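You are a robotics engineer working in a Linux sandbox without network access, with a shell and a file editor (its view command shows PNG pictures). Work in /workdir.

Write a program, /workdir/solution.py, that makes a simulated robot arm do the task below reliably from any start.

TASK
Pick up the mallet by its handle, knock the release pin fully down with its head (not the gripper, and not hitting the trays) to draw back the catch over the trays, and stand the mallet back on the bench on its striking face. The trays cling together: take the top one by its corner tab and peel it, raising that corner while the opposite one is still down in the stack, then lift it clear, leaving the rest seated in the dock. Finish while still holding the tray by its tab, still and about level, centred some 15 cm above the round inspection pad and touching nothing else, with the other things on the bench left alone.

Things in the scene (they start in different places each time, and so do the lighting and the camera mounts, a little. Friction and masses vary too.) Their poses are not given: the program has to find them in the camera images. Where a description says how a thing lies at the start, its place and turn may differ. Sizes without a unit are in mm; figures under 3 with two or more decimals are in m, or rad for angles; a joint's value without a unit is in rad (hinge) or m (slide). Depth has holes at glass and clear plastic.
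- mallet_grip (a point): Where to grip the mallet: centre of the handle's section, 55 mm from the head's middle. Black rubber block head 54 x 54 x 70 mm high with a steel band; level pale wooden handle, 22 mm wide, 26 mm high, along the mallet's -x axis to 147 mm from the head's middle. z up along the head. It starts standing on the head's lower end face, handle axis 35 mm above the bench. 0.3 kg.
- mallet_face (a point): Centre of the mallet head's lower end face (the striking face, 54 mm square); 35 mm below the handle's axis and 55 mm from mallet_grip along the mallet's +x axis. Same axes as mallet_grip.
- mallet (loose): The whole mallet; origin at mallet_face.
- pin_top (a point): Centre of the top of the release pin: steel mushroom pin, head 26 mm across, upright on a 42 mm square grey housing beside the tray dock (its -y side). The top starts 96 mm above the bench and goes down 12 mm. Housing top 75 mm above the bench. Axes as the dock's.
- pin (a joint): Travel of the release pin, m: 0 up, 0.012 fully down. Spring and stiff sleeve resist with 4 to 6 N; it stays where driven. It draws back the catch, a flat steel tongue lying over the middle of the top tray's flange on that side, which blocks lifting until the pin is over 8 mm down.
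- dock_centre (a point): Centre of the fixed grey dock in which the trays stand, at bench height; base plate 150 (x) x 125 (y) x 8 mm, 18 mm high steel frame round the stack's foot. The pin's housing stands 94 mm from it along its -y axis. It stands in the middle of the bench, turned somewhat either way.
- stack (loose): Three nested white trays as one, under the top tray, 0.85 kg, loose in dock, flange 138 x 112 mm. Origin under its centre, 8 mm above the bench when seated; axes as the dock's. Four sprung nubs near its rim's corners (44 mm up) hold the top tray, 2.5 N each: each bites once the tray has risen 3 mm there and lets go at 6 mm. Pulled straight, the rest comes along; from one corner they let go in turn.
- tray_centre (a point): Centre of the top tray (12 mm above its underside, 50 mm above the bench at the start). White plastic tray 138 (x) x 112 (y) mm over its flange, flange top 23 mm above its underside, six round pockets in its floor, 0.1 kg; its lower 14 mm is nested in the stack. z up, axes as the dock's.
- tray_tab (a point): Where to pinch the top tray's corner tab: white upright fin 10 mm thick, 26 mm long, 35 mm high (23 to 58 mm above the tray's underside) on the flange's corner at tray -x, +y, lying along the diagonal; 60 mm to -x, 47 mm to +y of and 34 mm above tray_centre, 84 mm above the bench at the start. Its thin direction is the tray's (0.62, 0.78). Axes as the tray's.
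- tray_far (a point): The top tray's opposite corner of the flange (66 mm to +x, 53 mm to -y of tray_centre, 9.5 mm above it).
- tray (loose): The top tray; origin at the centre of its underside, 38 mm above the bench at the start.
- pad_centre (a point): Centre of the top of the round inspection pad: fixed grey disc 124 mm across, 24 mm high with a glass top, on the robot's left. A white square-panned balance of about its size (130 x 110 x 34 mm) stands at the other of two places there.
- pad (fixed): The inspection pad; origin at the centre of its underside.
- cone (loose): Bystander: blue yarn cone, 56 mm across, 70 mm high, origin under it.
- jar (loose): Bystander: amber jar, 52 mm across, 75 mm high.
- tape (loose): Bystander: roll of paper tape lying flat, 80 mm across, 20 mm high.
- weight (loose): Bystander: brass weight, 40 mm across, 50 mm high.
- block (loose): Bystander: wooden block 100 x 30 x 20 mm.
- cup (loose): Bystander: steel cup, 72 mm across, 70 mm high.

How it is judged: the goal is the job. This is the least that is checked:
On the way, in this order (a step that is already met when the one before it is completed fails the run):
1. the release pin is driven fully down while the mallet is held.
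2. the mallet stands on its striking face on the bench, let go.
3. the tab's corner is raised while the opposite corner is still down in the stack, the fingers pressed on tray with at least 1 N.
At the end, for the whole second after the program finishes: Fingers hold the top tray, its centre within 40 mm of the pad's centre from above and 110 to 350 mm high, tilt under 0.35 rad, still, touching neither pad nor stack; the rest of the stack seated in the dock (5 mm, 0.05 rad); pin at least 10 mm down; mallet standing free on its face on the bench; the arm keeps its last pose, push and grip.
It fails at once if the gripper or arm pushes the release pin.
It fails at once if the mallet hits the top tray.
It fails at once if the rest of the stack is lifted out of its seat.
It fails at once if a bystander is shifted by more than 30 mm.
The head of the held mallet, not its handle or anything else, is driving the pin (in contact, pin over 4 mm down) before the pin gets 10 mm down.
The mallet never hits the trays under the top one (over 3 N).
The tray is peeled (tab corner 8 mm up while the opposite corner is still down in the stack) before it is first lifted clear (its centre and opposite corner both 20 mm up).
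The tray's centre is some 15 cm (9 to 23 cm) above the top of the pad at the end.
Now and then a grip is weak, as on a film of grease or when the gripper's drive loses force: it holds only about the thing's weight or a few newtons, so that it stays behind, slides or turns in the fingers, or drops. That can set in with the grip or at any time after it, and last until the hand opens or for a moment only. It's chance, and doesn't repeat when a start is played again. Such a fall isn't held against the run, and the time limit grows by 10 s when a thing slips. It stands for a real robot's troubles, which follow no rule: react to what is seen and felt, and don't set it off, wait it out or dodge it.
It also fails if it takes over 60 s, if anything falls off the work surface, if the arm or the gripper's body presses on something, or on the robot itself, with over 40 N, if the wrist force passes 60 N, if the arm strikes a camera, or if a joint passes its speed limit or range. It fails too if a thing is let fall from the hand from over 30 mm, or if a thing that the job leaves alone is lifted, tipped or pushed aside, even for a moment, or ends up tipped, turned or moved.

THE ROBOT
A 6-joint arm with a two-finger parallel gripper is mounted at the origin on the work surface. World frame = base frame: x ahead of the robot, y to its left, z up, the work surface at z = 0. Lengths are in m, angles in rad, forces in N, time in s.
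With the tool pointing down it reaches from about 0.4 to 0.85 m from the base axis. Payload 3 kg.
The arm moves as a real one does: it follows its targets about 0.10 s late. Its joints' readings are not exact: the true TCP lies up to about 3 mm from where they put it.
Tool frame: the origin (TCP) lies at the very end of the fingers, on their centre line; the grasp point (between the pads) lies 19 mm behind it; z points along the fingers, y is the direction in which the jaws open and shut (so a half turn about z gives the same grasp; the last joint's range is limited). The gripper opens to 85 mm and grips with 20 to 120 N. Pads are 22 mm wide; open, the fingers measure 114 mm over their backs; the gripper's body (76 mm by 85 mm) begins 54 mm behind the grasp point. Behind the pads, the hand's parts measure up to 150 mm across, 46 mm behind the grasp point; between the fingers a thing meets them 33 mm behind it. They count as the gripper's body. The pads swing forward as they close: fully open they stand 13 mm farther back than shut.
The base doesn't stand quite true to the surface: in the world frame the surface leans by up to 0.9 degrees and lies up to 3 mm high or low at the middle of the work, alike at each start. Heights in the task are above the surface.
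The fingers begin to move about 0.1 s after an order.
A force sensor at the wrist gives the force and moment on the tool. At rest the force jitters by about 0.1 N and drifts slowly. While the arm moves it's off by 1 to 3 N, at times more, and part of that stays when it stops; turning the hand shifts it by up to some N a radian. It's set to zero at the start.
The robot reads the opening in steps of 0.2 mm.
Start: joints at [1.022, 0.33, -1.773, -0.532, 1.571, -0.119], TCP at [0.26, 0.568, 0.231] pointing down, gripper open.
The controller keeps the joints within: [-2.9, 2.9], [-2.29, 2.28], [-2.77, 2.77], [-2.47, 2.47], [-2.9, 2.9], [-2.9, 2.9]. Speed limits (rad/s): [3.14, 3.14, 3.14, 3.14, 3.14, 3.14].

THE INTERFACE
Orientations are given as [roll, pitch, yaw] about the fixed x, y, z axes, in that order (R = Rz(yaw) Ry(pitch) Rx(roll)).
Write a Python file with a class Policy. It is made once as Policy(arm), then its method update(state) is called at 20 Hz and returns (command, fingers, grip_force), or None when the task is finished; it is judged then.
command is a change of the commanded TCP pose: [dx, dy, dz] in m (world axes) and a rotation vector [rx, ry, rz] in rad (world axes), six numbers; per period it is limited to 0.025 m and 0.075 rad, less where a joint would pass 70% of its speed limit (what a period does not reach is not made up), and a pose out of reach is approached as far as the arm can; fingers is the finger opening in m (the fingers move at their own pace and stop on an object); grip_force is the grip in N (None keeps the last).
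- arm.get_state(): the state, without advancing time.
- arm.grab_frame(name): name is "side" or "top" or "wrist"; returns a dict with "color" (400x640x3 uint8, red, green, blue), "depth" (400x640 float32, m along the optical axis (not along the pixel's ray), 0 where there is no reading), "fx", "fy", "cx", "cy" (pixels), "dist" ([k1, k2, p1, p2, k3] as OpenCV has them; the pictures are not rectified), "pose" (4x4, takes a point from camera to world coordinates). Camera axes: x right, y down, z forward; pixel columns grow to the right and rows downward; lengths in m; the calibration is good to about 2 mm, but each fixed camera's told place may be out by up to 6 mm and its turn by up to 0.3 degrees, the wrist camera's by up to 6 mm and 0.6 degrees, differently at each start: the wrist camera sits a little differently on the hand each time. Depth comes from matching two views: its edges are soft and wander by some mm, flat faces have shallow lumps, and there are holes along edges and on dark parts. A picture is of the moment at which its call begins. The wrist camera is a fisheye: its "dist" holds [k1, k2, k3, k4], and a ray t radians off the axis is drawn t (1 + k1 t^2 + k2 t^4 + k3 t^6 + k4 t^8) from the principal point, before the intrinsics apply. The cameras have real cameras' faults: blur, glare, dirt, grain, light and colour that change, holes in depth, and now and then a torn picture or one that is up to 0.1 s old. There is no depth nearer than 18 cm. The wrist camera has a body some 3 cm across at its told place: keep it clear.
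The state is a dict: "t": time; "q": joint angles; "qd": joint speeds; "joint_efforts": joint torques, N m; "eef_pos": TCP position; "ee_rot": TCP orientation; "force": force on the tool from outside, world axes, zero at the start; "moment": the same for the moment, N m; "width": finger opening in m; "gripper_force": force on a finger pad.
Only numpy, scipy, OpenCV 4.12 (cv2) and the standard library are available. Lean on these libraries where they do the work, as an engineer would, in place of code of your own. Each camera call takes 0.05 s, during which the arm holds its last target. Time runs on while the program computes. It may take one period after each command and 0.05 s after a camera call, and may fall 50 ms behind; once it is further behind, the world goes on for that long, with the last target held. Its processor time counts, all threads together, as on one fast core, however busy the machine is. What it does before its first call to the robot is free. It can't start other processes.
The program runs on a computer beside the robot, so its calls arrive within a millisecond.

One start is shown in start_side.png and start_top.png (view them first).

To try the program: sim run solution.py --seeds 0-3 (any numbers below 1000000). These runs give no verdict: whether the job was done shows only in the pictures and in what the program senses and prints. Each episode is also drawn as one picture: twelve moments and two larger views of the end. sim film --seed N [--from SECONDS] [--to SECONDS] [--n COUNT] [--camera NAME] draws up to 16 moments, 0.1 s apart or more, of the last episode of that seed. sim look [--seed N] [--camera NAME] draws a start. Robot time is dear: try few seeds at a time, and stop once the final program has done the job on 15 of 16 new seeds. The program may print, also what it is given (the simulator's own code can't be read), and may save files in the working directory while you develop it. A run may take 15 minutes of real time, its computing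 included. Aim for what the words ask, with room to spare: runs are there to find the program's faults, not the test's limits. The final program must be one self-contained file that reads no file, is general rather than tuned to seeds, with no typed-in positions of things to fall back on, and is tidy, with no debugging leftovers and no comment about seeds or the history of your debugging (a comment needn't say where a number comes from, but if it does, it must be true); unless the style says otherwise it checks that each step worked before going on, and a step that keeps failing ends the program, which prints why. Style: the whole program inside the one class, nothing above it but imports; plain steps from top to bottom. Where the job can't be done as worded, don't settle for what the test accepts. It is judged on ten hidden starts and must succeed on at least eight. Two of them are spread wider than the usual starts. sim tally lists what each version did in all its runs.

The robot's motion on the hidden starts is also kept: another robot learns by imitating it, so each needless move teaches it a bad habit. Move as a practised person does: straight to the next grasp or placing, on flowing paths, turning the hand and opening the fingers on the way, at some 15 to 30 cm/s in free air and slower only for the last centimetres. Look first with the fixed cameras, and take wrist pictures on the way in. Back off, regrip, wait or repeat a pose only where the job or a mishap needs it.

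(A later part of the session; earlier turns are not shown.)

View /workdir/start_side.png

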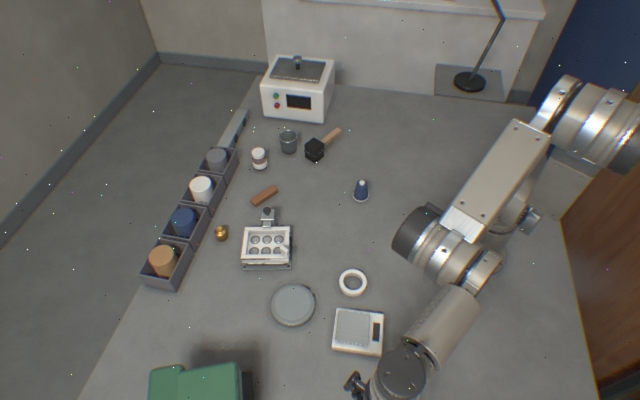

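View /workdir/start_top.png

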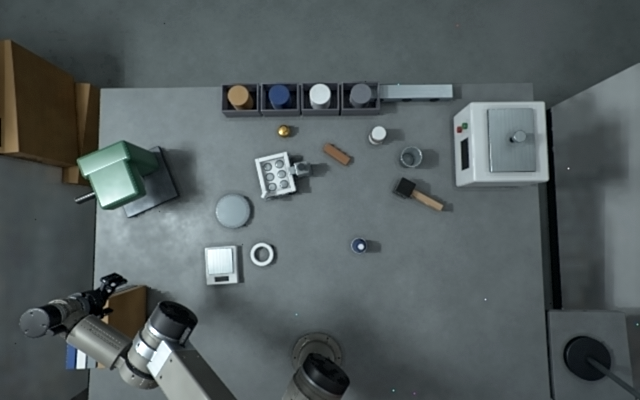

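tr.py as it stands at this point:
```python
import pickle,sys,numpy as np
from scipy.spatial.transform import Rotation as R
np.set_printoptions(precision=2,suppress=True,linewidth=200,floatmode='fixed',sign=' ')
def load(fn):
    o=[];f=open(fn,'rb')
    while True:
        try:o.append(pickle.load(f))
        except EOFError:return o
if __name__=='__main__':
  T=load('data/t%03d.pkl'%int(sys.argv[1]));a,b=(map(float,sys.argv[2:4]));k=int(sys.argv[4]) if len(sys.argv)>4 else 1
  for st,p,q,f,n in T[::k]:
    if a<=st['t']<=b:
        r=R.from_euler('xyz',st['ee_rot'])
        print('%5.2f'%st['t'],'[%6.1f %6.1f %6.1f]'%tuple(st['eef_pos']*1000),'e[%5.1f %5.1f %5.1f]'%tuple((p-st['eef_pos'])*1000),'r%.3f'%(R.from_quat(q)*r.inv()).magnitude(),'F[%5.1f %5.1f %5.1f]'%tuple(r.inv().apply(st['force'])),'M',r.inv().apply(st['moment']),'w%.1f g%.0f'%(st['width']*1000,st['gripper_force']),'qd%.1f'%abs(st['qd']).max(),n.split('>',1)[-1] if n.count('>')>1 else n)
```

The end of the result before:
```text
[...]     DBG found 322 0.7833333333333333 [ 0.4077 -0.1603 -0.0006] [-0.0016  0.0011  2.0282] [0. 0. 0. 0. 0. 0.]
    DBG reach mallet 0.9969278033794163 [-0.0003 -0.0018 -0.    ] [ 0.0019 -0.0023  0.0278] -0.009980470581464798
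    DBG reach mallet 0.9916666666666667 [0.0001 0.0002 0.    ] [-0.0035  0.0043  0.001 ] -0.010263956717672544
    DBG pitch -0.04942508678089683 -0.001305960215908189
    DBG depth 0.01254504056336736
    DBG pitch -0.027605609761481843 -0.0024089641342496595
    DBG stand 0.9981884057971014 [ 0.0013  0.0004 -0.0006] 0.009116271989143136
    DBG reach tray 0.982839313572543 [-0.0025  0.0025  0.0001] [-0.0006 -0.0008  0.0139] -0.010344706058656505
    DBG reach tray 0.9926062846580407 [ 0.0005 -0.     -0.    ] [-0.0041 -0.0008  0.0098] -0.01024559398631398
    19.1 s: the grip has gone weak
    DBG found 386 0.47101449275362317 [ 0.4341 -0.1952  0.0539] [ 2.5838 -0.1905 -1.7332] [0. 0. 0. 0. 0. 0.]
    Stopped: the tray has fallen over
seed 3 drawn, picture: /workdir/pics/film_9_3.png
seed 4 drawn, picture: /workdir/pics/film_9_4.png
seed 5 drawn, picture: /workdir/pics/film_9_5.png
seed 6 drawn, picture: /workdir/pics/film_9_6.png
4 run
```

View /workdir/pics/film_9_6.png

```bash
cd /workdir; python3 tr.py 3 5.3 6.2 | cut -c1-150; echo; python3 tr.py 3 17.6 20 | cut -c1-150; echo; python3 tr.py 2 7 8.6 | cut -c1-150;echo; python3 tr.py 4 11.5 17 | cut -c1-150
```

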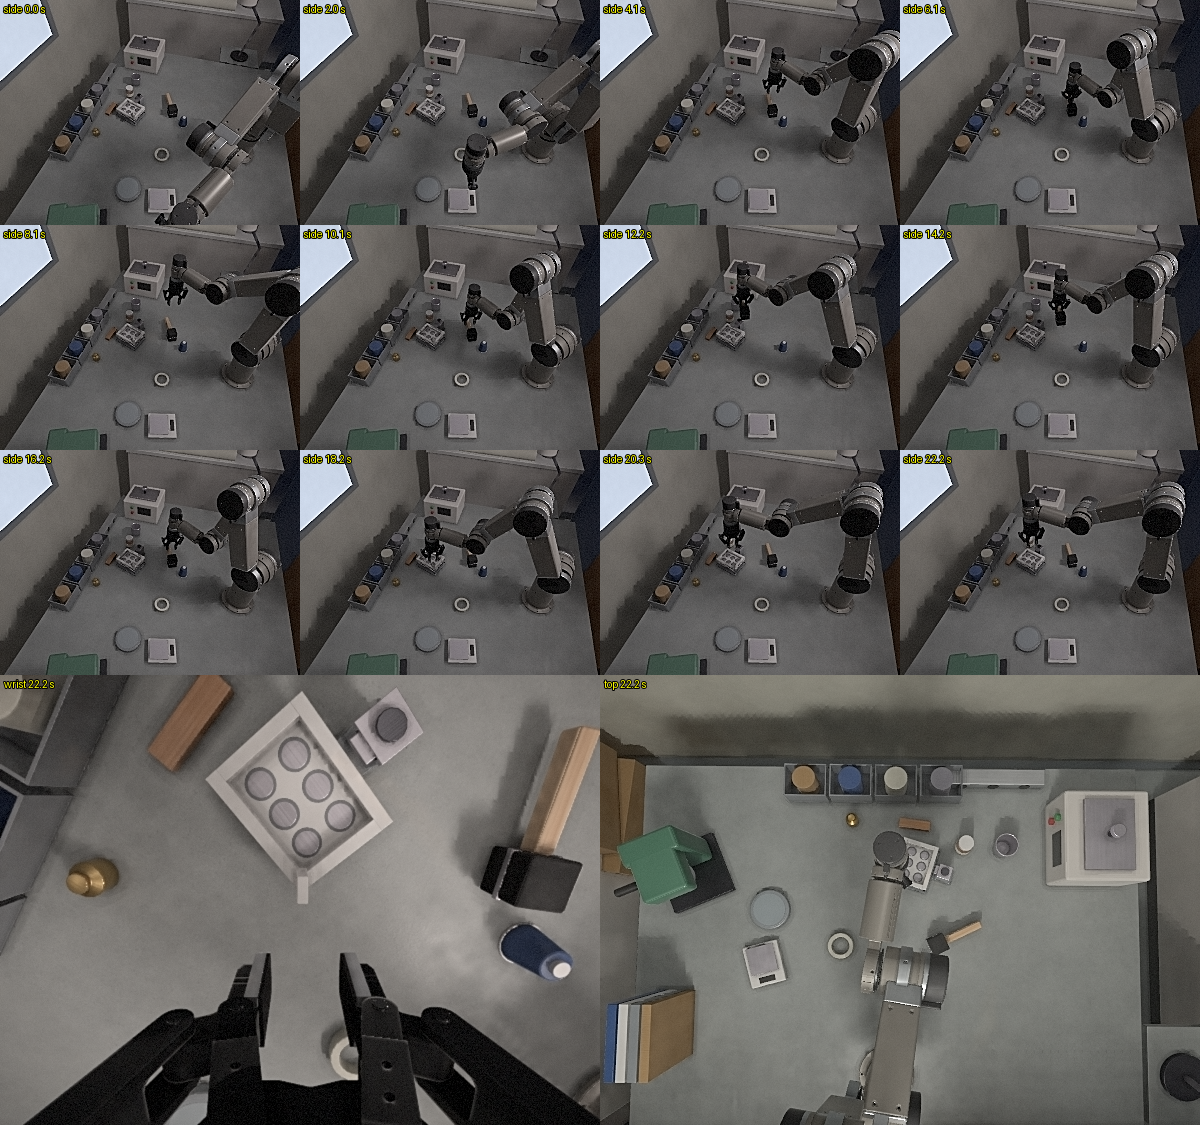

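```text
 5.30 [ 425.3 -203.1   14.4] e[  1.7   0.4  -1.9] r0.006 F[  1.0   0.7   0.2] M [-0.02  0.03 -0.05] w48.0 g0 qd0.1 grasp_mallet:123>close_on:329>wait:
 5.35 [ 425.6 -203.2   14.0] e[  1.5   0.5  -1.5] r0.005 F[  1.0   0.8   0.0] M [-0.04  0.03 -0.05] w42.1 g0 qd0.0 grasp_mallet:123>close_on:329>wait:
 5.40 [ 425.8 -203.3   13.8] e[  1.2   0.6  -1.3] r0.005 F[  1.0   0.9  -0.2] M [-0.04  0.02 -0.05] w34.7 g0 qd0.0 grasp_mallet:123>close_on:329>wait:
 5.45 [ 426.0 -203.4   13.6] e[  1.0   0.6  -1.1] r0.004 F[  1.0   0.7  -0.3] M [-0.04  0.00 -0.05] w27.2 g0 qd0.0 grasp_mallet:123>close_on:329>wait:
 5.50 [ 426.4 -203.4   13.7] e[  0.6   0.7  -1.2] r0.004 F[  0.3   1.5  -8.8] M [-0.10 -0.50 -0.09] w20.8 g92 qd0.0 grasp_mallet:123>close_on:335>wait
 5.55 [ 426.5 -203.4   13.7] e[  0.5   0.7   1.3] r0.004 F[ -0.8   3.5 -10.0] M [-0.44 -0.64 -0.13] w20.6 g97 qd0.0 grasp_mallet:124>go:418
 5.60 [ 426.5 -203.5   13.7] e[  0.4   0.7   6.3] r0.004 F[ -1.2   4.0  -9.8] M [-0.51 -0.71 -0.15] w20.6 g97 qd0.0 grasp_mallet:124>go:418
 5.65 [ 426.6 -203.5   13.9] e[  0.2   0.7  13.6] r0.004 F[ -3.3   2.1   1.7] M [-0.18 -0.64 -0.11] w20.6 g98 qd0.1 grasp_mallet:124>go:418
 5.70 [ 427.2 -203.9   16.6] e[ -0.5   1.1  20.9] r0.005 F[ -0.1   0.6   3.2] M [ 0.05  0.02 -0.01] w20.6 g97 qd0.3 grasp_mallet:124>go:418
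 5.75 [ 427.9 -204.3   21.9] e[ -1.3   1.5  28.1] r0.005 F[ -0.5   1.3   3.4] M [-0.05 -0.06 -0.05] w20.8 g75 qd0.6 grasp_mallet:124>go:418
 5.80 [ 429.0 -205.1   30.4] e[ -2.4   2.3  17.6] r0.007 F[  0.6   1.8   2.2] M [-0.09 -0.01 -0.08] w21.8 g14 qd0.8 recover_mallet:220>go:418
 5.90 [ 430.0 -205.7   47.8] e[ -3.5   2.8  -1.8] r0.010 F[  1.0   0.9  -2.0] M [-0.13  0.04 -0.05] w21.8 g3 qd0.3 recover_mallet:220>go:418
 5.95 [ 430.0 -205.7   49.7] e[ -3.5   2.9  -3.7] r0.010 F[  1.4   0.6  -1.3] M [-0.02  0.07 -0.05] w14.5 g0 qd0.0 recover_mallet:223>let_go:340>wait:
 6.00 [ 429.3 -205.2   49.2] e[ -2.7   2.3  -3.2] r0.009 F[  1.1   0.9   0.4] M [-0.03  0.03 -0.03] w6.5 g0 qd0.0 recover_mallet:223>let_go:340>wait:4
 6.05 [ 428.7 -204.8   48.8] e[ -2.2   1.9  -2.8] r0.007 F[  0.9   0.6  -0.2] M [-0.02  0.02 -0.03] w0.4 g0 qd0.0 recover_mallet:223>let_go:340>wait:4
 6.10 [ 428.2 -204.5   48.5] e[ -1.7   1.6  -2.5] r0.006 F[  0.9   0.8  -0.2] M [-0.03  0.01 -0.06] w6.3 g0 qd0.0 recover_mallet:223>let_go:340>wait:4
 6.15 [ 427.9 -204.2   48.3] e[ -1.3   1.3  -2.3] r0.006 F[  0.8   0.6  -0.2] M [-0.02  0.03 -0.03] w13.7 g0 qd0.0 recover_mallet:223>let_go:340>wait:
 6.20 [ 427.6 -204.0   48.1] e[ -1.0   1.1   0.4] r0.005 F[  0.9   0.6  -0.2] M [-0.03  0.03 -0.03] w21.2 g0 qd0.0 recover_mallet:225>find_again:275>g

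17.61 [ 598.2  -30.4  186.6] e[  9.8  10.2 -18.4] r0.014 F[  0.9   0.3   0.3] M [ 0.01  0.01 -0.04] w31.9 g0 qd0.4 grasp_tab:167>reach_for:308>go:418
17.71 [ 602.8  -25.6  175.4] e[  4.6   6.4 -16.0] r0.016 F[  1.1   0.3   0.6] M [-0.04  0.02 -0.04] w31.9 g0 qd0.2 grasp_tab:167>reach_for:308>go:418
17.76 [ 605.3  -24.3  172.1] e[  1.6   6.0 -20.8] r0.016 F[  0.6   0.5  -0.5] M [-0.05 -0.01 -0.04] w31.9 g0 qd0.4 grasp_tab:167>reach_for:308>go:418
17.81 [ 608.0  -23.5  167.7] e[ -1.1   5.2 -23.9] r0.014 F[  1.5   0.0  -1.6] M [ 0.02  0.07 -0.04] w31.9 g0 qd0.5 grasp_tab:167>reach_for:321>go:418
17.91 [ 607.7  -21.9  155.1] e[ -0.7   3.6 -18.7] r0.013 F[  1.1   1.3  -0.6] M [-0.04 -0.00 -0.03] w31.9 g0 qd0.2 grasp_tab:167>reach_for:321>go:418
17.96 [ 607.8  -21.6  150.5] e[ -0.7   3.4 -21.6] r0.012 F[  1.1   0.8  -0.9] M [-0.02  0.02 -0.05] w31.9 g0 qd0.4 grasp_tab:167>reach_for:321>go:418
18.01 [ 608.0  -21.4  144.1] e[ -0.8   3.2 -22.8] r0.011 F[  1.1   0.8  -0.5] M [-0.03  0.03 -0.05] w31.9 g0 qd0.4 grasp_tab:167>reach_for:321>go:418
18.06 [ 608.0  -21.3  136.9] e[ -0.8   3.1 -23.1] r0.011 F[  0.9   0.4  -1.0] M [-0.03  0.02 -0.05] w31.9 g0 qd0.4 grasp_tab:167>reach_for:321>go:418
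18.11 [ 608.0  -21.2  129.4] e[ -0.8   3.0 -23.1] r0.011 F[  1.6   1.2   0.1] M [-0.03  0.01 -0.03] w31.9 g0 qd0.5 grasp_tab:167>reach_for:321>go:418
18.16 [ 608.1  -21.2  121.9] e[ -0.8   3.0 -23.0] r0.011 F[  2.0   1.4  -0.0] M [-0.04  0.02 -0.05] w31.9 g0 qd0.5 grasp_tab:167>reach_for:321>go:418
18.21 [ 608.2  -21.1  114.3] e[ -0.8   3.0 -23.0] r0.010 F[  1.1   0.6  -0.2] M [-0.03  0.02 -0.03] w31.9 g0 qd0.4 grasp_tab:167>reach_for:321>go:418
18.26 [ 608.3  -21.1  106.9] e[ -0.8   3.0 -22.9] r0.010 F[  1.4   1.0   0.2] M [-0.04  0.01 -0.03] w31.9 g0 qd0.4 grasp_tab:167>reach_for:321>go:418
18.31 [ 608.3  -21.1   99.3] e[ -0.8   3.0 -21.4] r0.010 F[  1.2   1.0  -0.2] M [-0.03  0.01 -0.06] w31.9 g0 qd0.4 grasp_tab:167>reach_for:321>go:418
18.36 [ 608.4  -21.0   91.9] e[ -0.9   3.0 -18.8] r0.010 F[  0.9   1.4   0.2] M [-0.04  0.02 -0.05] w31.9 g0 qd0.4 grasp_tab:167>reach_for:321>go:418
18.41 [ 608.3  -21.0   85.0] e[ -0.8   3.0 -15.5] r0.009 F[  0.9   0.4   0.0] M [-0.03  0.02 -0.03] w31.9 g0 qd0.4 grasp_tab:167>reach_for:321>go:418
18.46 [ 608.3  -21.0   79.2] e[ -0.8   3.0 -11.9] r0.009 F[  0.8   0.5   0.6] M [-0.02  0.02 -0.04] w31.9 g0 qd0.3 grasp_tab:167>reach_for:321>go:418
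18.51 [ 608.3  -20.8   74.5] e[ -0.7   2.8  -8.3] r0.008 F[  0.7   0.4  -0.2] M [-0.04  0.02 -0.02] w31.9 g0 qd0.2 grasp_tab:167>reach_for:321>go:418
18.56 [ 608.2  -20.3   71.0] e[ -0.6   2.3  -4.7] r0.006 F[  0.9   0.2   0.5] M [-0.01  0.02 -0.04] w31.9 g0 qd0.2 grasp_tab:168>close_on:329>wait:445
18.61 [ 608.0  -20.1   68.7] e[ -0.4   2.0  -2.5] r0.005 F[  1.0   0.5   0.4] M [-0.03  0.02 -0.04] w31.9 g0 qd0.1 grasp_tab:168>close_on:329>wait:445
18.66 [ 607.9  -19.6   67.6] e[ -0.3   1.5  -1.4] r0.004 F[  1.0   0.8   0.2] M [-0.04  0.03 -0.04] w31.9 g0 qd0.0 grasp_tab:168>close_on:329>wait:445
18.71 [ 607.9  -19.1   67.3] e[ -0.3   1.1  -1.1] r0.003 F[  1.3   0.5  -0.2] M [-0.03  0.03 -0.04] w26.1 g0 qd0.0 grasp_tab:168>close_on:329>wait:445
18.76 [ 607.9  -18.8   67.2] e[ -0.3   0.7  -1.0] r0.002 F[  1.1   0.6   0.0] M [-0.04  0.03 -0.04] w18.6 g0 qd0.0 grasp_tab:168>close_on:329>wait:445
18.81 [ 607.8  -18.5   67.1] e[ -0.3   0.4  -0.9] r0.002 F[  1.1   0.8  -0.2] M [-0.03  0.02 -0.04] w11.2 g0 qd0.0 grasp_tab:168>close_on:329>wait:445
18.86 [ 608.0  -18.4   67.3] e[ -0.4   0.4  -1.1] r0.002 F[  1.8   1.8  -1.3] M [-0.18  0.21  0.05] w9.0 g59 qd0.0 grasp_tab:168>close_on:335>wait:445
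18.91 [ 608.0  -18.4   67.3] e[ -0.4   0.3  -0.9] r0.003 F[  2.2   1.6  -0.8] M [-0.13  0.33  0.06] w9.0 g59 qd0.0 job:80>peel_and_lift:178
18.96 [ 608.0  -18.3   67.3] e[ -0.4   0.2  -0.4] r0.007 F[  2.2   1.8  -0.5] M [-0.16  0.34  0.08] w9.0 g59 qd0.0 job:80>peel_and_lift:178
19.01 [ 607.9  -18.3   67.3] e[ -0.3   0.1   0.5] r0.012 F[  1.2   1.8  -1.3] M [-0.19  0.13  0.07] w9.0 g59 qd0.0 job:80>peel_and_lift:178
19.06 [ 608.0  -18.3   67.3] e[ -0.2  -0.1   1.6] r0.019 F[  1.4   1.9  -1.3] M [-0.21  0.14  0.10] w9.0 g59 qd0.0 job:80>peel_and_lift:178
19.11 [ 607.3  -18.2   66.6] e[  0.2   0.1   3.4] r0.005 F[  2.4   0.2  -4.0] M [ 0.17  0.16 -0.02] w9.6 g22 qd0.2 recover_tray:240>go:418
19.16 [ 605.8  -17.4   65.2] e[  1.8  -0.7   4.8] r0.007 F[  4.6  -0.6 -16.7] M [ 0.32  1.24  0.02] w9.0 g60 qd0.1 recover_tray:245>let_go:340>wait:44
19.21 [ 605.6  -17.5   65.5] e[  2.0  -0.6   4.5] r0.008 F[  0.9   0.1  -1.4] M [ 0.23  0.19 -0.01] w9.0 g58 qd0.0 recover_tray:245>let_go:340>wait:44
19.26 [ 605.6  -17.5   65.7] e[  1.9  -0.5   4.4] r0.008 F[  1.0   0.1  -0.1] M [ 0.17  0.08 -0.01] w9.0 g58 qd0.0 recover_tray:245>let_go:340>wait:44
19.31 [ 605.7  -17.6   66.1] e[  1.8  -0.5   3.9] r0.007 F[  0.8   0.3  -0.1] M [-0.03  0.02 -0.04] w14.9 g0 qd0.0 recover_tray:245>let_go:340>wait:44
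19.36 [ 606.0  -17.6   66.7] e[  1.6  -0.5   3.3] r0.006 F[  1.0   0.5  -0.4] M [-0.02  0.01 -0.04] w22.3 g0 qd0.0 recover_tray:245>let_go:340>wait:44
19.41 [ 606.2  -17.6   67.4] e[  1.3  -0.5   5.1] r0.005 F[  1.0   0.5  -0.6] M [-0.02  0.02 -0.04] w29.8 g0 qd0.0 recover_tray:247>find_again:275>go:
19.46 [ 606.4  -17.7   68.2] e[  1.0  -0.4   9.3] r0.004 F[  1.2   0.7   0.5] M [-0.03  0.03 -0.05] w31.9 g0 qd0.0 recover_tray:247>find_again:275>go:
19.51 [ 606.9  -17.7   70.1] e[  0.4  -0.4  14.9] r0.003 F[  0.9   0.8   0.4] M [-0.01  0.03 -0.04] w31.9 g0 qd0.1 recover_tray:247>find_again:275>go:
19.56 [ 606.6  -17.7   73.3] e[  0.6  -0.4  21.7] r0.003 F[  1.4   0.5   0.5] M [-0.02  0.03 -0.04] w31.9 g0 qd0.3 recover_tray:247>find_again:275>go:
19.61 [ 605.8  -17.6   78.4] e[  1.2  -0.6  29.1] r0.004 F[  1.7   0.7   0.3] M [-0.03  0.04 -0.04] w31.9 g0 qd0.4 recover_tray:247>find_again:275>go:
19.66 [ 604.8  -17.4   85.6] e[  2.1  -0.8  35.9] r0.006 F[  0.0   0.6   1.1] M [-0.05 -0.01 -0.03] w31.9 g0 qd0.5 recover_tray:247>find_again:275>go:
19.71 [ 604.3  -17.3   95.6] e[  2.3  -0.9  39.9] r0.006 F[  0.8   0.5   0.0] M [-0.05  0.02 -0.05] w31.9 g0 qd0.7 recover_tray:247>find_again:275>go:
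19.76 [ 604.3  -17.4  108.1] e[  2.1  -0.9  41.4] r0.006 F[  1.7   0.9   0.5] M [-0.03  0.03 -0.04] w31.9 g0 qd0.8 recover_tray:247>find_again:275>go:
19.81 [ 604.4  -17.4  121.7] e[  1.9  -0.9  41.8] r0.006 F[  1.3   0.0   0.6] M [-0.03  0.03 -0.05] w31.9 g0 qd0.8 recover_tray:247>find_again:275>go:
19.86 [ 604.4  -17.4  135.7] e[  1.7  -1.0  40.8] r0.005 F[  1.5  -0.3   0.9] M [-0.03  0.01 -0.03] w31.9 g0 qd0.8 recover_tray:247>find_again:275>go:
19.91 [ 604.3  -17.3  149.7] e[  1.6  -1.0  38.6] r0.005 F[  0.8   0.2   0.7] M [-0.01  0.02 -0.03] w31.9 g0 qd0.9 recover_tray:247>find_again:275>go:
19.96 [ 604.3  -17.3  163.3] e[  1.5  -1.1  35.5] r0.005 F[  0.8   0.1  -0.6] M [-0.03  0.04 -0.03] w31.9 g0 qd0.8 recover_tray:247>find_again:275>go:

 7.04 [ 654.0 -157.2  137.4] e[-17.2  34.9   3.8] r0.008 F[ -0.1  -1.1   3.0] M [-0.00  0.13  0.02] w20.6 g98 qd0.6 knock_pin:130>go:418
 7.09 [ 648.3 -144.8  138.0] e[-17.5  35.1   3.4] r0.008 F[ -0.1  -0.9   3.3] M [ 0.03  0.13  0.01] w20.6 g98 qd0.6 knock_pin:130>go:418
 7.14 [ 642.4 -132.2  138.4] e[-17.6  35.1   3.2] r0.008 F[ -0.0  -1.5   3.3] M [ 0.05  0.11  0.01] w20.6 g98 qd0.6 knock_pin:130>go:418
 7.19 [ 636.3 -119.5  138.6] e[-17.0  33.8   3.1] r0.009 F[  0.1  -1.1   3.3] M [ 0.04  0.12  0.01] w20.6 g98 qd0.6 knock_pin:130>go:418
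 7.24 [ 630.4 -106.8  138.9] e[-16.0  31.5   3.1] r0.009 F[ -0.9  -0.7   3.0] M [ 0.04  0.07  0.01] w20.6 g98 qd0.6 knock_pin:130>go:418
 7.29 [ 624.6  -94.5  139.2] e[-14.6  28.4   2.9] r0.009 F[ -0.4  -1.9   2.4] M [ 0.04  0.07  0.01] w20.6 g98 qd0.5 knock_pin:130>go:418
 7.34 [ 619.3  -83.2  139.5] e[-13.2  25.1   2.8] r0.009 F[ -1.3  -1.7   2.7] M [ 0.03  0.04  0.02] w20.6 g98 qd0.5 knock_pin:130>go:418
 7.39 [ 614.4  -73.1  139.7] e[-11.7  21.9   2.7] r0.009 F[ -1.0  -1.0   2.9] M [ 0.04  0.03  0.01] w20.6 g98 qd0.4 knock_pin:130>go:418
 7.44 [ 610.1  -64.0  139.9] e[-10.1  18.7   2.6] r0.009 F[ -1.7  -0.7   3.2] M [ 0.03  0.04  0.01] w20.6 g98 qd0.3 knock_pin:130>go:418
 7.49 [ 606.3  -56.1  140.1] e[ -8.6  15.6   0.4] r0.009 F[ -1.4  -0.8   2.6] M [ 0.04  0.02  0.02] w20.6 g98 qd0.3 knock_pin:136>go:418
 7.59 [ 601.2  -45.7  140.8] e[ -5.1   8.5  -4.6] r0.007 F[ -0.7  -0.6   2.3] M [ 0.03  0.09  0.01] w20.6 g98 qd0.1 knock_pin:136>go:418
 7.64 [ 599.8  -42.6  140.5] e[ -4.5   7.4 -10.2] r0.006 F[ -1.1  -1.2   1.7] M [ 0.03  0.11  0.00] w20.6 g98 qd0.2 knock_pin:136>go:418
 7.69 [ 598.1  -39.2  139.0] e[ -3.1   4.6 -16.2] r0.004 F[ -1.2  -1.2   3.1] M [ 0.00  0.06  0.00] w20.6 g98 qd0.3 knock_pin:136>go:418
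 7.74 [ 597.5  -36.4  137.6] e[ -2.6   2.4 -21.5] r0.006 F[ -1.2  -1.4   0.9] M [ 0.04  0.02  0.02] w20.6 g98 qd0.4 knock_pin:136>go:418
 7.79 [ 597.3  -34.8  133.2] e[ -2.6   1.3 -22.5] r0.009 F[ -0.5  -2.0   1.9] M [ 0.06  0.06  0.01] w20.6 g98 qd0.4 knock_pin:136>go:418
 7.84 [ 596.9  -33.8  126.7] e[ -2.2   0.7 -20.2] r0.009 F[ -0.8  -1.4   3.1] M [ 0.05  0.08  0.03] w20.6 g98 qd0.4 knock_pin:136>go:418
 7.89 [ 596.5  -33.3  120.5] e[ -2.0   0.3 -16.9] r0.008 F[ -0.8  -1.9   3.7] M [ 0.03  0.08  0.01] w20.6 g98 qd0.4 knock_pin:136>go:418
 7.94 [ 596.4  -32.9  115.4] e[ -1.9   0.1 -13.5] r0.008 F[ -0.1  -0.4  -0.9] M [-0.22  0.13 -0.04] w20.6 g99 qd0.3 knock_pin:136>go:418
 7.99 [ 596.5  -32.9  111.5] e[ -1.9   0.1 -10.3] r0.009 F[  0.5  -0.3  -1.1] M [-0.25  0.23 -0.08] w20.6 g99 qd0.2 knock_pin:137>go:418
 8.04 [ 596.3  -32.9  108.2] e[ -1.7   0.1  -7.8] r0.008 F[  2.0  -1.9  -1.2] M [ 0.13  0.42  0.03] w20.6 g99 qd0.1 knock_pin:137>go:418
 8.09 [ 596.1  -32.8  106.0] e[ -1.6   0.0  -6.4] r0.007 F[  2.2  -2.4  -1.3] M [ 0.33  0.36  0.11] w20.6 g99 qd0.1 knock_pin:137>go:418
 8.14 [ 595.9  -32.8  104.5] e[ -1.4  -0.0  -5.5] r0.006 F[  3.6  -2.6  -4.9] M [ 0.36  0.50  0.11] w20.6 g99 qd0.1 knock_pin:137>go:418
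 8.19 [ 596.3  -33.0  103.8] e[ -1.7   0.2  -2.4] r0.007 F[  3.0   0.5 -13.7] M [-0.39 -0.26 -0.10] w20.6 g101 qd0.1 knock_pin:142>go:418
 8.24 [ 596.6  -33.1  103.5] e[ -2.1   0.3   3.0] r0.008 F[  3.3   3.4 -18.7] M [-1.12 -0.50 -0.32] w20.6 g101 qd0.0 knock_pin:142>go:418
 8.29 [ 596.6  -33.1  103.5] e[ -2.2   0.2  10.5] r0.008 F[  2.4   3.7 -18.2] M [-1.14 -0.61 -0.32] w20.6 g101 qd0.0 knock_pin:142>go:418
 8.34 [ 596.2  -32.9  104.3] e[ -1.9  -0.0  18.0] r0.007 F[ -2.1  -1.4  -3.8] M [-0.04 -0.64 -0.03] w20.6 g99 qd0.2 knock_pin:142>go:418
 8.39 [ 594.2  -32.6  106.5] e[  0.0  -0.4  22.7] r0.001 F[ -1.3  -1.1   4.5] M [ 0.04  0.11  0.02] w20.6 g98 qd0.4 knock_pin:142>go:418
 8.44 [ 591.9  -32.2  111.0] e[  2.3  -0.8  20.7] r0.006 F[ -1.3  -0.5   3.5] M [ 0.02  0.09  0.03] w20.6 g98 qd0.5 recover_mallet:216>go:418
 8.49 [ 590.9  -32.0  117.1] e[  3.3  -1.0  19.6] r0.008 F[ -1.8  -0.5   2.6] M [-0.00  0.06  0.01] w20.6 g98 qd0.4 recover_mallet:216>go:418
 8.54 [ 591.0  -32.0  122.7] e[  3.1  -1.1  21.6] r0.007 F[ -1.1  -0.6   2.9] M [ 0.05  0.11  0.02] w20.6 g98 qd0.3 recover_mallet:216>go:418
 8.59 [ 591.1  -32.0  127.5] e[  2.9  -1.1  26.4] r0.007 F[ -0.2  -0.7   4.1] M [ 0.04  0.13  0.02] w20.6 g98 qd0.3 recover_mallet:216>go:418

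11.52 [ 550.6 -365.3   16.6] e[  0.7  -5.1  -2.0] r0.008 F[  1.0  -0.8   3.6] M [ 0.06  0.22  0.05] w20.6 g98 qd0.1 stand_mallet:154>go:418
11.57 [ 550.7 -366.6   15.1] e[  0.6  -3.9  -1.3] r0.007 F[  1.0  -0.9   3.4] M [ 0.05  0.20  0.05] w20.6 g98 qd0.1 stand_mallet:154>go:418
11.62 [ 550.8 -367.6   14.5] e[  0.5  -2.9  -1.4] r0.006 F[  0.7  -1.0   2.7] M [ 0.06  0.18  0.04] w20.6 g98 qd0.0 stand_mallet:154>go:418
11.67 [ 550.9 -368.5   14.1] e[  0.4  -2.0  -1.7] r0.005 F[  0.9  -0.6   2.5] M [ 0.05  0.21  0.04] w20.6 g98 qd0.0 stand_mallet:154>go:418
11.72 [ 551.1 -368.9   13.6] e[  0.2  -1.6  -2.0] r0.003 F[  1.0  -0.5   2.5] M [ 0.05  0.17  0.04] w20.6 g98 qd0.0 stand_mallet:154>go:418
11.77 [ 551.2 -369.2   13.0] e[  0.2  -1.2  -2.2] r0.003 F[  0.2   0.2   1.5] M [-0.00 -0.01  0.02] w20.6 g98 qd0.0 stand_mallet:154>go:418
11.82 [ 551.3 -369.6   12.7] e[ -0.0  -0.9  -1.8] r0.002 F[ -3.6   6.0  -9.0] M [-1.05 -1.20 -0.23] w20.6 g99 qd0.0 stand_mallet:155>let_go:340>wait:4
11.87 [ 551.6 -369.9   12.5] e[ -0.3  -0.6  -1.6] r0.002 F[ -6.7   9.3 -16.8] M [-1.80 -2.10 -0.33] w20.6 g101 qd0.0 stand_mallet:155>let_go:340>wait:
11.92 [ 551.8 -370.0   12.4] e[ -0.4  -0.4  -1.6] r0.003 F[ -8.1  10.6 -19.5] M [-2.10 -2.49 -0.35] w20.6 g101 qd0.0 stand_mallet:155>let_go:340>wait:
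11.97 [ 551.7 -370.0   12.1] e[ -0.4  -0.5  -1.2] r0.002 F[  1.1  -0.1  -0.2] M [ 0.02  0.07  0.04] w26.7 g0 qd0.0 stand_mallet:155>let_go:340>wait:44
12.02 [ 551.6 -369.8   11.7] e[ -0.3  -0.6  -0.9] r0.002 F[  1.0  -0.5  -0.3] M [ 0.03  0.06  0.04] w33.9 g0 qd0.0 stand_mallet:155>let_go:340>wait:44
12.07 [ 551.6 -369.8   11.6] e[ -0.3  -0.7   1.8] r0.002 F[  0.9  -0.6  -0.1] M [ 0.04  0.06  0.05] w41.0 g0 qd0.0 stand_mallet:156>go:418
12.12 [ 551.6 -369.8   11.5] e[ -0.3  -0.7   6.8] r0.002 F[  0.9  -0.9  -0.2] M [ 0.04  0.06  0.04] w41.9 g0 qd0.0 stand_mallet:156>go:418
12.17 [ 551.6 -369.8   11.5] e[ -0.4  -0.7  14.3] r0.002 F[  1.0  -0.6  -0.2] M [ 0.03  0.06  0.05] w41.9 g0 qd0.0 stand_mallet:156>go:418
12.22 [ 551.9 -370.1   13.3] e[ -0.8  -0.5  22.6] r0.003 F[  0.8  -1.1   0.8] M [ 0.05  0.03  0.05] w41.9 g0 qd0.2 stand_mallet:156>go:418
12.27 [ 552.0 -370.6   18.6] e[ -1.1  -0.1  29.7] r0.002 F[  0.5  -1.0   1.0] M [ 0.01  0.07  0.04] w41.9 g0 qd0.3 stand_mallet:156>go:418
12.32 [ 552.4 -371.4   27.2] e[ -1.7   0.6  35.2] r0.003 F[  0.3   0.2   1.1] M [ 0.00  0.07  0.04] w41.9 g0 qd0.4 stand_mallet:156>go:418
12.37 [ 552.9 -372.2   38.3] e[ -2.3   1.3  38.0] r0.005 F[  1.5  -1.4   0.6] M [ 0.04  0.07  0.05] w41.9 g0 qd0.6 stand_mallet:156>go:418
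12.42 [ 553.1 -372.6   51.2] e[ -2.7   1.7  39.2] r0.006 F[  1.3  -1.4  -0.6] M [ 0.05  0.08  0.04] w41.9 g0 qd0.6 stand_mallet:156>go:418
12.47 [ 552.7 -372.6   64.6] e[ -2.5   1.5  39.8] r0.006 F[  0.6  -1.6   0.0] M [ 0.05  0.05  0.03] w41.9 g0 qd0.7 stand_mallet:156>go:418
12.52 [ 551.8 -372.0   77.6] e[ -1.7   0.9  39.6] r0.004 F[  1.6  -0.6  -0.3] M [ 0.03  0.09  0.05] w41.9 g0 qd0.7 stand_mallet:156>go:418
12.57 [ 550.6 -371.2   90.3] e[ -0.7   0.1  38.6] r0.002 F[  1.0  -0.6   0.9] M [ 0.03  0.05  0.04] w41.9 g0 qd0.7 stand_mallet:156>go:418
12.62 [ 550.4 -371.2  103.5] e[ -1.0   1.9  35.5] r0.014 F[  1.1  -0.9  -0.4] M [ 0.04  0.07  0.06] w41.9 g0 qd0.7 grasp_tab:167>reach_for:305>go:418
12.72 [ 550.6 -371.7  124.3] e[ -2.4   6.3  23.6] r0.038 F[  1.1  -1.4  -1.0] M [ 0.07  0.10  0.04] w41.9 g0 qd0.3 grasp_tab:167>reach_for:305>go:418
12.77 [ 549.6 -370.8  130.1] e[ -3.0  11.3  25.0] r0.061 F[  1.0  -1.1   0.5] M [ 0.05  0.07  0.04] w41.9 g0 qd0.4 grasp_tab:167>reach_for:305>go:418
12.82 [ 548.3 -369.7  138.3] e[ -3.7  18.0  22.6] r0.074 F[  0.6  -0.6   1.3] M [-0.00  0.06  0.04] w36.1 g0 qd0.4 grasp_tab:167>reach_for:305>go:418
12.87 [ 547.6 -369.0  148.7] e[ -5.5  27.0  16.3] r0.081 F[  2.3  -1.1  -1.0] M [ 0.04  0.17  0.04] w32.1 g0 qd0.5 grasp_tab:167>reach_for:305>go:418
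12.92 [ 546.4 -364.8  157.5] e[ -7.3  34.4  10.3] r0.083 F[  2.6  -0.6  -0.7] M [ 0.05  0.16  0.04] w31.9 g0 qd0.5 grasp_tab:167>reach_for:305>go:418
12.97 [ 544.2 -357.3  163.2] e[ -8.5  40.3   5.6] r0.084 F[  2.7   0.1  -0.3] M [ 0.03  0.14  0.04] w31.9 g0 qd0.5 grasp_tab:167>reach_for:305>go:418
13.02 [ 541.6 -347.3  167.1] e[ -9.3  43.9   2.8] r0.084 F[  2.6   0.1  -1.3] M [ 0.04  0.17  0.05] w31.9 g0 qd0.5 grasp_tab:167>reach_for:305>go:418
13.07 [ 537.7 -334.6  168.2] e[ -8.8  44.7   2.7] r0.083 F[  2.0  -0.5  -0.2] M [ 0.03  0.11  0.06] w31.9 g0 qd0.6 grasp_tab:167>reach_for:305>go:418
13.12 [ 533.9 -321.0  168.7] e[ -8.5  44.6   3.2] r0.082 F[  0.5  -0.6   1.5] M [-0.00  0.10  0.07] w31.9 g0 qd0.7 grasp_tab:167>reach_for:305>go:418
13.17 [ 530.7 -307.5  169.9] e[ -8.7  44.8   3.0] r0.081 F[  0.1  -0.2   1.2] M [ 0.04  0.08  0.05] w31.9 g0 qd0.6 grasp_tab:167>reach_for:305>go:418
13.22 [ 527.6 -294.0  171.1] e[ -9.0  44.7   2.9] r0.081 F[  1.0   0.1   1.0] M [ 0.04  0.08  0.06] w31.9 g0 qd0.6 grasp_tab:167>reach_for:305>go:418
13.27 [ 524.3 -280.3  172.1] e[ -9.2  44.6   2.8] r0.080 F[  0.4   0.3   1.2] M [ 0.03  0.10  0.06] w31.9 g0 qd0.6 grasp_tab:167>reach_for:305>go:418
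13.32 [ 521.1 -266.7  173.2] e[ -9.4  44.5   2.8] r0.079 F[  0.6  -0.9   0.7] M [ 0.04  0.08  0.06] w31.9 g0 qd0.6 grasp_tab:167>reach_for:305>go:418
13.37 [ 517.9 -253.1  174.3] e[ -9.6  44.4   2.7] r0.078 F[  0.5  -0.4   0.1] M [ 0.02  0.09  0.05] w31.9 g0 qd0.6 grasp_tab:167>reach_for:305>go:418
13.42 [ 514.6 -239.5  175.4] e[ -9.8  44.4   2.7] r0.078 F[  1.4  -0.2  -0.2] M [ 0.01  0.10  0.05] w31.9 g0 qd0.5 grasp_tab:167>reach_for:305>go:418
13.47 [ 511.4 -225.8  176.5] e[-10.0  44.3   2.6] r0.077 F[  0.9  -0.1  -0.7] M [ 0.03  0.08  0.04] w31.9 g0 qd0.5 grasp_tab:167>reach_for:305>go:418
13.52 [ 508.2 -212.2  177.7] e[-10.2  44.2   2.5] r0.076 F[  1.5   0.1  -0.4] M [ 0.01  0.07  0.05] w31.9 g0 qd0.5 grasp_tab:167>reach_for:305>go:418
13.57 [ 504.9 -198.6  178.7] e[-10.4  44.1   2.4] r0.075 F[  0.7   0.7  -1.5] M [ 0.02  0.07  0.05] w31.9 g0 qd0.5 grasp_tab:167>reach_for:305>go:418
13.62 [ 501.7 -184.9  179.8] e[-10.6  44.0   2.4] r0.074 F[  0.5  -0.1   0.5] M [ 0.02  0.09  0.06] w31.9 g0 qd0.5 grasp_tab:167>reach_for:305>go:418
13.67 [ 498.5 -171.3  180.9] e[-10.7  43.8   2.3] r0.074 F[  1.3   0.5   0.5] M [ 0.00  0.09  0.06] w31.9 g0 qd0.4 grasp_tab:167>reach_for:305>go:418
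13.72 [ 495.2 -157.6  182.0] e[-10.9  43.7   2.3] r0.073 F[  1.7   0.0   0.9] M [-0.02  0.08  0.03] w31.9 g0 qd0.4 grasp_tab:167>reach_for:305>go:418
13.77 [ 492.0 -144.0  183.1] e[-11.1  43.6   2.2] r0.072 F[  1.4  -0.1  -0.0] M [ 0.02  0.08  0.04] w31.9 g0 qd0.4 grasp_tab:167>reach_for:305>go:418
13.82 [ 488.7 -130.3  184.2] e[-11.3  43.5   2.1] r0.071 F[  1.4   0.1   0.3] M [ 0.00  0.07  0.06] w31.9 g0 qd0.4 grasp_tab:167>reach_for:305>go:418
13.87 [ 485.6 -116.7  185.4] e[-11.6  43.4   1.9] r0.068 F[  1.2   0.7  -0.5] M [-0.00  0.06  0.04] w31.9 g0 qd0.5 grasp_tab:167>reach_for:305>go:418
13.92 [ 482.7 -103.2  186.8] e[-12.1  43.4   1.5] r0.065 F[  1.2  -0.2  -0.2] M [-0.01  0.07  0.04] w31.9 g0 qd0.5 grasp_tab:167>reach_for:305>go:418
13.97 [ 479.8  -89.6  188.4] e[-12.6  43.4   1.1] r0.061 F[  1.5  -0.4  -0.5] M [-0.00  0.07  0.04] w31.9 g0 qd0.5 grasp_tab:167>reach_for:305>go:418
14.02 [ 477.1  -76.1  190.0] e[-13.4  43.4   0.4] r0.060 F[  1.2  -0.5   0.0] M [-0.01  0.08  0.05] w31.9 g0 qd0.5 grasp_tab:167>reach_for:305>go:418
14.07 [ 474.5  -62.5  191.9] e[-14.2  43.4  -0.4] r0.060 F[  1.1   0.3   0.4] M [-0.00  0.10  0.06] w31.9 g0 qd0.5 grasp_tab:167>reach_for:305>go:418
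14.12 [ 471.3  -48.8  193.1] e[-14.5  43.2  -0.6] r0.059 F[ -0.1   0.2  -1.0] M [-0.01  0.07  0.04] w31.9 g0 qd0.5 grasp_tab:167>reach_for:305>go:418
14.17 [ 468.0  -35.0  194.0] e[-14.5  43.0  -0.5] r0.057 F[  0.1   0.6  -0.6] M [-0.01  0.06  0.04] w31.9 g0 qd0.5 grasp_tab:167>reach_for:305>go:418
14.22 [ 464.7  -21.3  195.1] e[-14.7  42.7  -0.5] r0.056 F[  0.2  -0.2  -0.3] M [-0.00  0.07  0.05] w31.9 g0 qd0.6 grasp_tab:167>reach_for:305>go:418
14.27 [ 461.4   -7.5  196.2] e[-14.8  42.5  -0.5] r0.055 F[  1.1  -0.2   0.6] M [ 0.01  0.07  0.04] w31.9 g0 qd0.6 grasp_tab:167>reach_for:305>go:418
14.32 [ 458.2    6.3  197.2] e[-15.0  42.3  -0.6] r0.053 F[  1.6  -0.3  -0.4] M [-0.02  0.07  0.04] w31.9 g0 qd0.6 grasp_tab:167>reach_for:305>go:418
14.37 [ 454.9   20.1  198.3] e[-15.1  42.0  -0.7] r0.051 F[  1.6   0.1   0.4] M [-0.00  0.07  0.05] w31.9 g0 qd0.6 grasp_tab:167>reach_for:305>go:418
14.42 [ 451.6   33.8  199.4] e[-15.3  41.7  -0.7] r0.050 F[  2.1  -0.8  -0.2] M [-0.02  0.08  0.03] w31.9 g0 qd0.6 grasp_tab:167>reach_for:305>go:418
14.47 [ 448.3   47.7  200.4] e[-15.1  40.4  -0.8] r0.046 F[  1.5  -0.1   0.2] M [-0.00  0.06  0.03] w31.9 g0 qd0.6 grasp_tab:167>reach_for:305>go:418
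14.52 [ 444.9   61.4  201.5] e[-14.6  37.8  -0.9] r0.042 F[  0.2  -0.3  -0.3] M [-0.00  0.03  0.03] w31.9 g0 qd0.6 grasp_tab:167>reach_for:305>go:418
14.57 [ 441.7   74.7  202.5] e[-13.9  34.6  -1.2] r0.037 F[  1.2  -0.4  -0.2] M [-0.00  0.05  0.04] w31.9 g0 qd0.6 grasp_tab:167>reach_for:305>go:418
14.62 [ 438.7   87.0  203.4] e[-13.1  31.0  -1.5] r0.032 F[  1.1  -0.6  -0.6] M [ 0.02  0.04  0.04] w31.9 g0 qd0.5 grasp_tab:167>reach_for:305>go:418
14.67 [ 435.8   98.2  204.1] e[-12.2  27.7  -3.8] r0.027 F[  0.5  -0.3  -0.2] M [-0.00  0.03  0.02] w31.9 g0 qd0.5 grasp_tab:167>reach_for:308>go:418
14.72 [ 432.9  108.2  204.3] e[-10.9  24.4  -7.8] r0.022 F[  0.6  -0.9  -0.5] M [-0.02  0.02  0.03] w31.9 g0 qd0.4 grasp_tab:167>reach_for:308>go:418
14.77 [ 430.5  117.1  204.3] e[ -9.8  20.9 -13.7] r0.019 F[  0.7  -0.6  -0.6] M [ 0.00  0.03  0.03] w31.9 g0 qd0.4 grasp_tab:167>reach_for:308>go:418
14.82 [ 427.9  124.7  202.9] e[ -8.1  17.0 -20.1] r0.016 F[ -0.5  -0.4  -0.9] M [ 0.07 -0.08  0.03] w31.9 g0 qd0.3 grasp_tab:167>reach_for:308>go:418
14.87 [ 426.5  131.1  199.4] e[ -7.1  13.0 -24.4] r0.015 F[  0.7  -0.2  -1.5] M [ 0.04  0.02  0.04] w31.9 g0 qd0.5 grasp_tab:167>reach_for:308>go:418
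14.92 [ 425.6  136.2  193.7] e[ -6.3   9.2 -27.6] r0.015 F[  1.1  -0.6  -0.5] M [-0.00  0.04  0.02] w31.9 g0 qd0.7 grasp_tab:167>reach_for:308>go:418
15.02 [ 424.3  141.6  181.8] e[ -5.0   5.0 -24.6] r0.013 F[  0.6  -0.7  -1.2] M [ 0.00  0.04  0.03] w31.9 g0 qd0.4 grasp_tab:167>reach_for:308>go:418
15.07 [ 424.2  142.8  176.4] e[ -5.0   4.8 -27.2] r0.013 F[  0.6  -0.4  -0.9] M [-0.02  0.06  0.03] w31.9 g0 qd0.7 grasp_tab:167>reach_for:308>go:418
15.12 [ 424.5  144.0  169.0] e[ -5.2   3.8 -27.3] r0.013 F[  0.7   0.1  -0.3] M [-0.02  0.05  0.03] w31.9 g0 qd0.8 grasp_tab:167>reach_for:321>go:418
15.22 [ 424.2  145.6  155.9] e[ -4.8   2.3 -21.7] r0.011 F[  0.2   0.8  -0.5] M [-0.03  0.05  0.02] w31.9 g0 qd0.4 grasp_tab:167>reach_for:321>go:418
15.27 [ 424.3  146.0  150.9] e[ -4.8   2.1 -24.2] r0.011 F[  0.4   0.3  -0.4] M [-0.01  0.05  0.03] w31.9 g0 qd0.6 grasp_tab:167>reach_for:321>go:418
15.32 [ 424.7  146.2  144.6] e[ -5.0   2.0 -25.4] r0.012 F[  1.5   0.2   0.3] M [-0.01  0.07  0.04] w31.9 g0 qd0.7 grasp_tab:167>reach_for:321>go:418
15.37 [ 424.9  146.4  137.4] e[ -5.1   2.0 -25.7] r0.012 F[  1.2  -0.2  -0.2] M [-0.02  0.06  0.04] w31.9 g0 qd0.8 grasp_tab:167>reach_for:321>go:418
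15.42 [ 425.1  146.6  129.9] e[ -5.2   2.0 -25.7] r0.012 F[  1.2   0.1   0.2] M [-0.02  0.07  0.03] w31.9 g0 qd0.8 grasp_tab:167>reach_for:321>go:418
15.47 [ 425.2  146.7  122.3] e[ -5.2   2.0 -25.6] r0.012 F[  0.2   0.2   0.0] M [-0.00  0.03  0.02] w31.9 g0 qd0.8 grasp_tab:167>reach_for:321>go:418
15.52 [ 425.4  146.9  114.6] e[ -5.3   2.0 -25.4] r0.012 F[  0.7   0.4   0.8] M [-0.02  0.07  0.04] w31.9 g0 qd0.8 grasp_tab:167>reach_for:321>go:418
15.57 [ 425.6  147.0  107.0] e[ -5.3   1.9 -25.1] r0.012 F[  0.9   0.1   0.7] M [-0.01  0.07  0.03] w31.9 g0 qd0.8 grasp_tab:167>reach_for:321>go:418
15.62 [ 425.8  147.2   99.4] e[ -5.4   1.9 -23.6] r0.012 F[  0.6  -0.2   0.6] M [-0.01  0.05  0.03] w31.9 g0 qd0.8 grasp_tab:167>reach_for:321>go:418
15.67 [ 425.9  147.3   92.0] e[ -5.5   1.9 -21.0] r0.012 F[  1.7   0.6   0.5] M [-0.01  0.07  0.03] w31.9 g0 qd0.7 grasp_tab:167>reach_for:321>go:418
15.72 [ 426.0  147.4   85.1] e[ -5.6   1.8 -17.6] r0.012 F[  1.0  -0.1   1.0] M [-0.01  0.06  0.03] w31.9 g0 qd0.6 grasp_tab:167>reach_for:321>go:418
15.77 [ 426.1  147.5   79.2] e[ -5.6   1.8 -14.0] r0.011 F[  1.0   0.2   0.8] M [-0.01  0.04  0.03] w31.9 g0 qd0.5 grasp_tab:167>reach_for:321>go:418
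15.82 [ 426.1  147.6   74.5] e[ -5.6   1.7 -10.4] r0.011 F[  1.4   0.1   0.7] M [-0.01  0.05  0.03] w31.9 g0 qd0.4 grasp_tab:167>reach_for:321>go:418
15.87 [ 426.1  147.7   71.1] e[ -5.6   1.6  -7.0] r0.011 F[  1.8   0.2   0.2] M [ 0.01  0.07  0.03] w31.9 g0 qd0.3 grasp_tab:168>close_on:329>wait:445
15.92 [ 425.7  147.6   68.7] e[ -5.2   1.7  -4.6] r0.010 F[  0.7   0.5   0.4] M [-0.03  0.05  0.02] w31.9 g0 qd0.2 grasp_tab:168>close_on:329>wait:445
15.97 [ 424.9  147.7   67.3] e[ -4.3   1.6  -3.2] r0.009 F[  1.0   0.4   0.2] M [-0.02  0.07  0.04] w31.9 g0 qd0.1 grasp_tab:168>close_on:329>wait:445
16.02 [ 424.0  148.1   66.5] e[ -3.5   1.2  -2.4] r0.007 F[  1.1   0.2   0.1] M [-0.02  0.06  0.03] w26.1 g0 qd0.0 grasp_tab:168>close_on:329>wait:445
16.07 [ 423.3  148.4   66.1] e[ -2.7   0.9  -2.0] r0.006 F[  0.9   0.2   0.0] M [-0.02  0.06  0.02] w18.6 g0 qd0.0 grasp_tab:168>close_on:329>wait:445
16.12 [ 422.7  148.7   65.8] e[ -2.2   0.6  -1.7] r0.004 F[  0.7   2.6  -2.3] M [-0.51  0.05  0.05] w11.2 g1 qd0.0 grasp_tab:168>close_on:329>wait:445
16.17 [ 422.7  148.7   65.9] e[ -2.1   0.6  -1.8] r0.005 F[  3.1   1.7  -0.4] M [-0.35  0.43  0.09] w9.0 g58 qd0.0 grasp_tab:168>close_on:335>wait:445
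16.22 [ 422.5  148.7   65.8] e[ -2.0   0.6  -1.6] r0.005 F[  3.8   1.3  -3.5] M [-0.23  0.67  0.10] w9.0 g59 qd0.0 job:80>peel_and_lift:178
16.27 [ 422.3  148.8   65.8] e[ -1.7   0.4  -1.0] r0.008 F[  5.6   0.6  -8.3] M [-0.13  1.09  0.10] w9.0 g60 qd0.0 job:80>peel_and_lift:178
16.32 [ 422.3  148.8   65.8] e[ -1.6   0.3  -0.2] r0.013 F[  5.4   1.2  -8.5] M [-0.24  1.04  0.12] w9.0 g60 qd0.0 job:80>peel_and_lift:178
16.37 [ 422.3  148.8   65.8] e[ -1.5   0.2   0.9] r0.020 F[  5.3   1.0  -8.6] M [-0.22  1.04  0.10] w9.0 g60 qd0.0 job:80>peel_and_lift:178
16.42 [ 421.8  148.8   65.7] e[ -0.9   0.1   2.4] r0.027 F[  6.3  -1.9 -16.8] M [ 0.42  1.33  0.03] w9.0 g61 qd0.2 job:80>peel_and_lift:178
16.47 [ 420.4  148.7   65.7] e[  0.8  -0.0   4.0] r0.033 F[  7.6  -2.2 -21.3] M [ 0.49  1.76  0.04] w9.0 g61 qd0.3 job:80>peel_and_lift:178
16.52 [ 419.0  149.1   65.8] e[  2.4  -0.6   5.6] r0.036 F[  6.8   1.0 -11.1] M [ 0.22  1.92  0.17] w9.0 g60 qd0.4 job:80>peel_and_lift:178
16.57 [ 417.8  149.6   66.2] e[  3.9  -1.3   7.1] r0.036 F[  3.9  -0.1  -6.3] M [ 0.48  1.51  0.15] w9.0 g59 qd0.5 job:80>peel_and_lift:178
16.62 [ 417.7  149.7   67.5] e[  4.3  -1.7   7.8] r0.038 F[  4.5  -0.8  -5.4] M [ 0.41  1.68  0.06] w9.0 g59 qd0.5 job:80>peel_and_lift:178
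16.67 [ 417.7  149.6   69.0] e[  4.6  -1.9   8.2] r0.039 F[  3.8  -0.7  -3.6] M [ 0.17  1.47  0.02] w9.0 g59 qd0.6 job:80>peel_and_lift:178
16.72 [ 417.6  149.4   70.4] e[  5.0  -2.0   8.7] r0.039 F[  3.3  -0.5  -0.8] M [ 0.12  1.48 -0.02] w9.0 g58 qd0.6 job:80>peel_and_lift:178
16.77 [ 417.7  149.3   72.2] e[  5.2  -2.2   8.7] r0.037 F[  3.1   0.7  -3.1] M [ 0.01  1.27  0.01] w9.0 g59 qd0.6 job:80>peel_and_lift:178
16.82 [ 418.0  149.2   74.0] e[  5.2  -2.3   8.4] r0.035 F[  2.5   0.8  -2.6] M [ 0.11  1.14  0.03] w9.0 g59 qd0.6 job:80>peel_and_lift:178
16.87 [ 418.4  148.9   75.8] e[  5.1  -2.3   8.0] r0.032 F[  3.0  -0.1  -2.9] M [ 0.09  1.14  0.01] w9.0 g59 qd0.6 job:80>peel_and_lift:178
16.92 [ 418.7  148.8   77.5] e[  5.0  -2.3   7.4] r0.029 F[  4.2  -1.7  -1.0] M [ 0.22  1.28  0.03] w9.0 g59 qd0.5 job:80>peel_and_lift:178
16.97 [ 419.0  148.4   78.9] e[  4.9  -2.1   6.8] r0.025 F[  4.6  -2.4  -1.4] M [ 0.16  1.37  0.02] w9.0 g59 qd0.4 job:80>peel_and_lift:178
```

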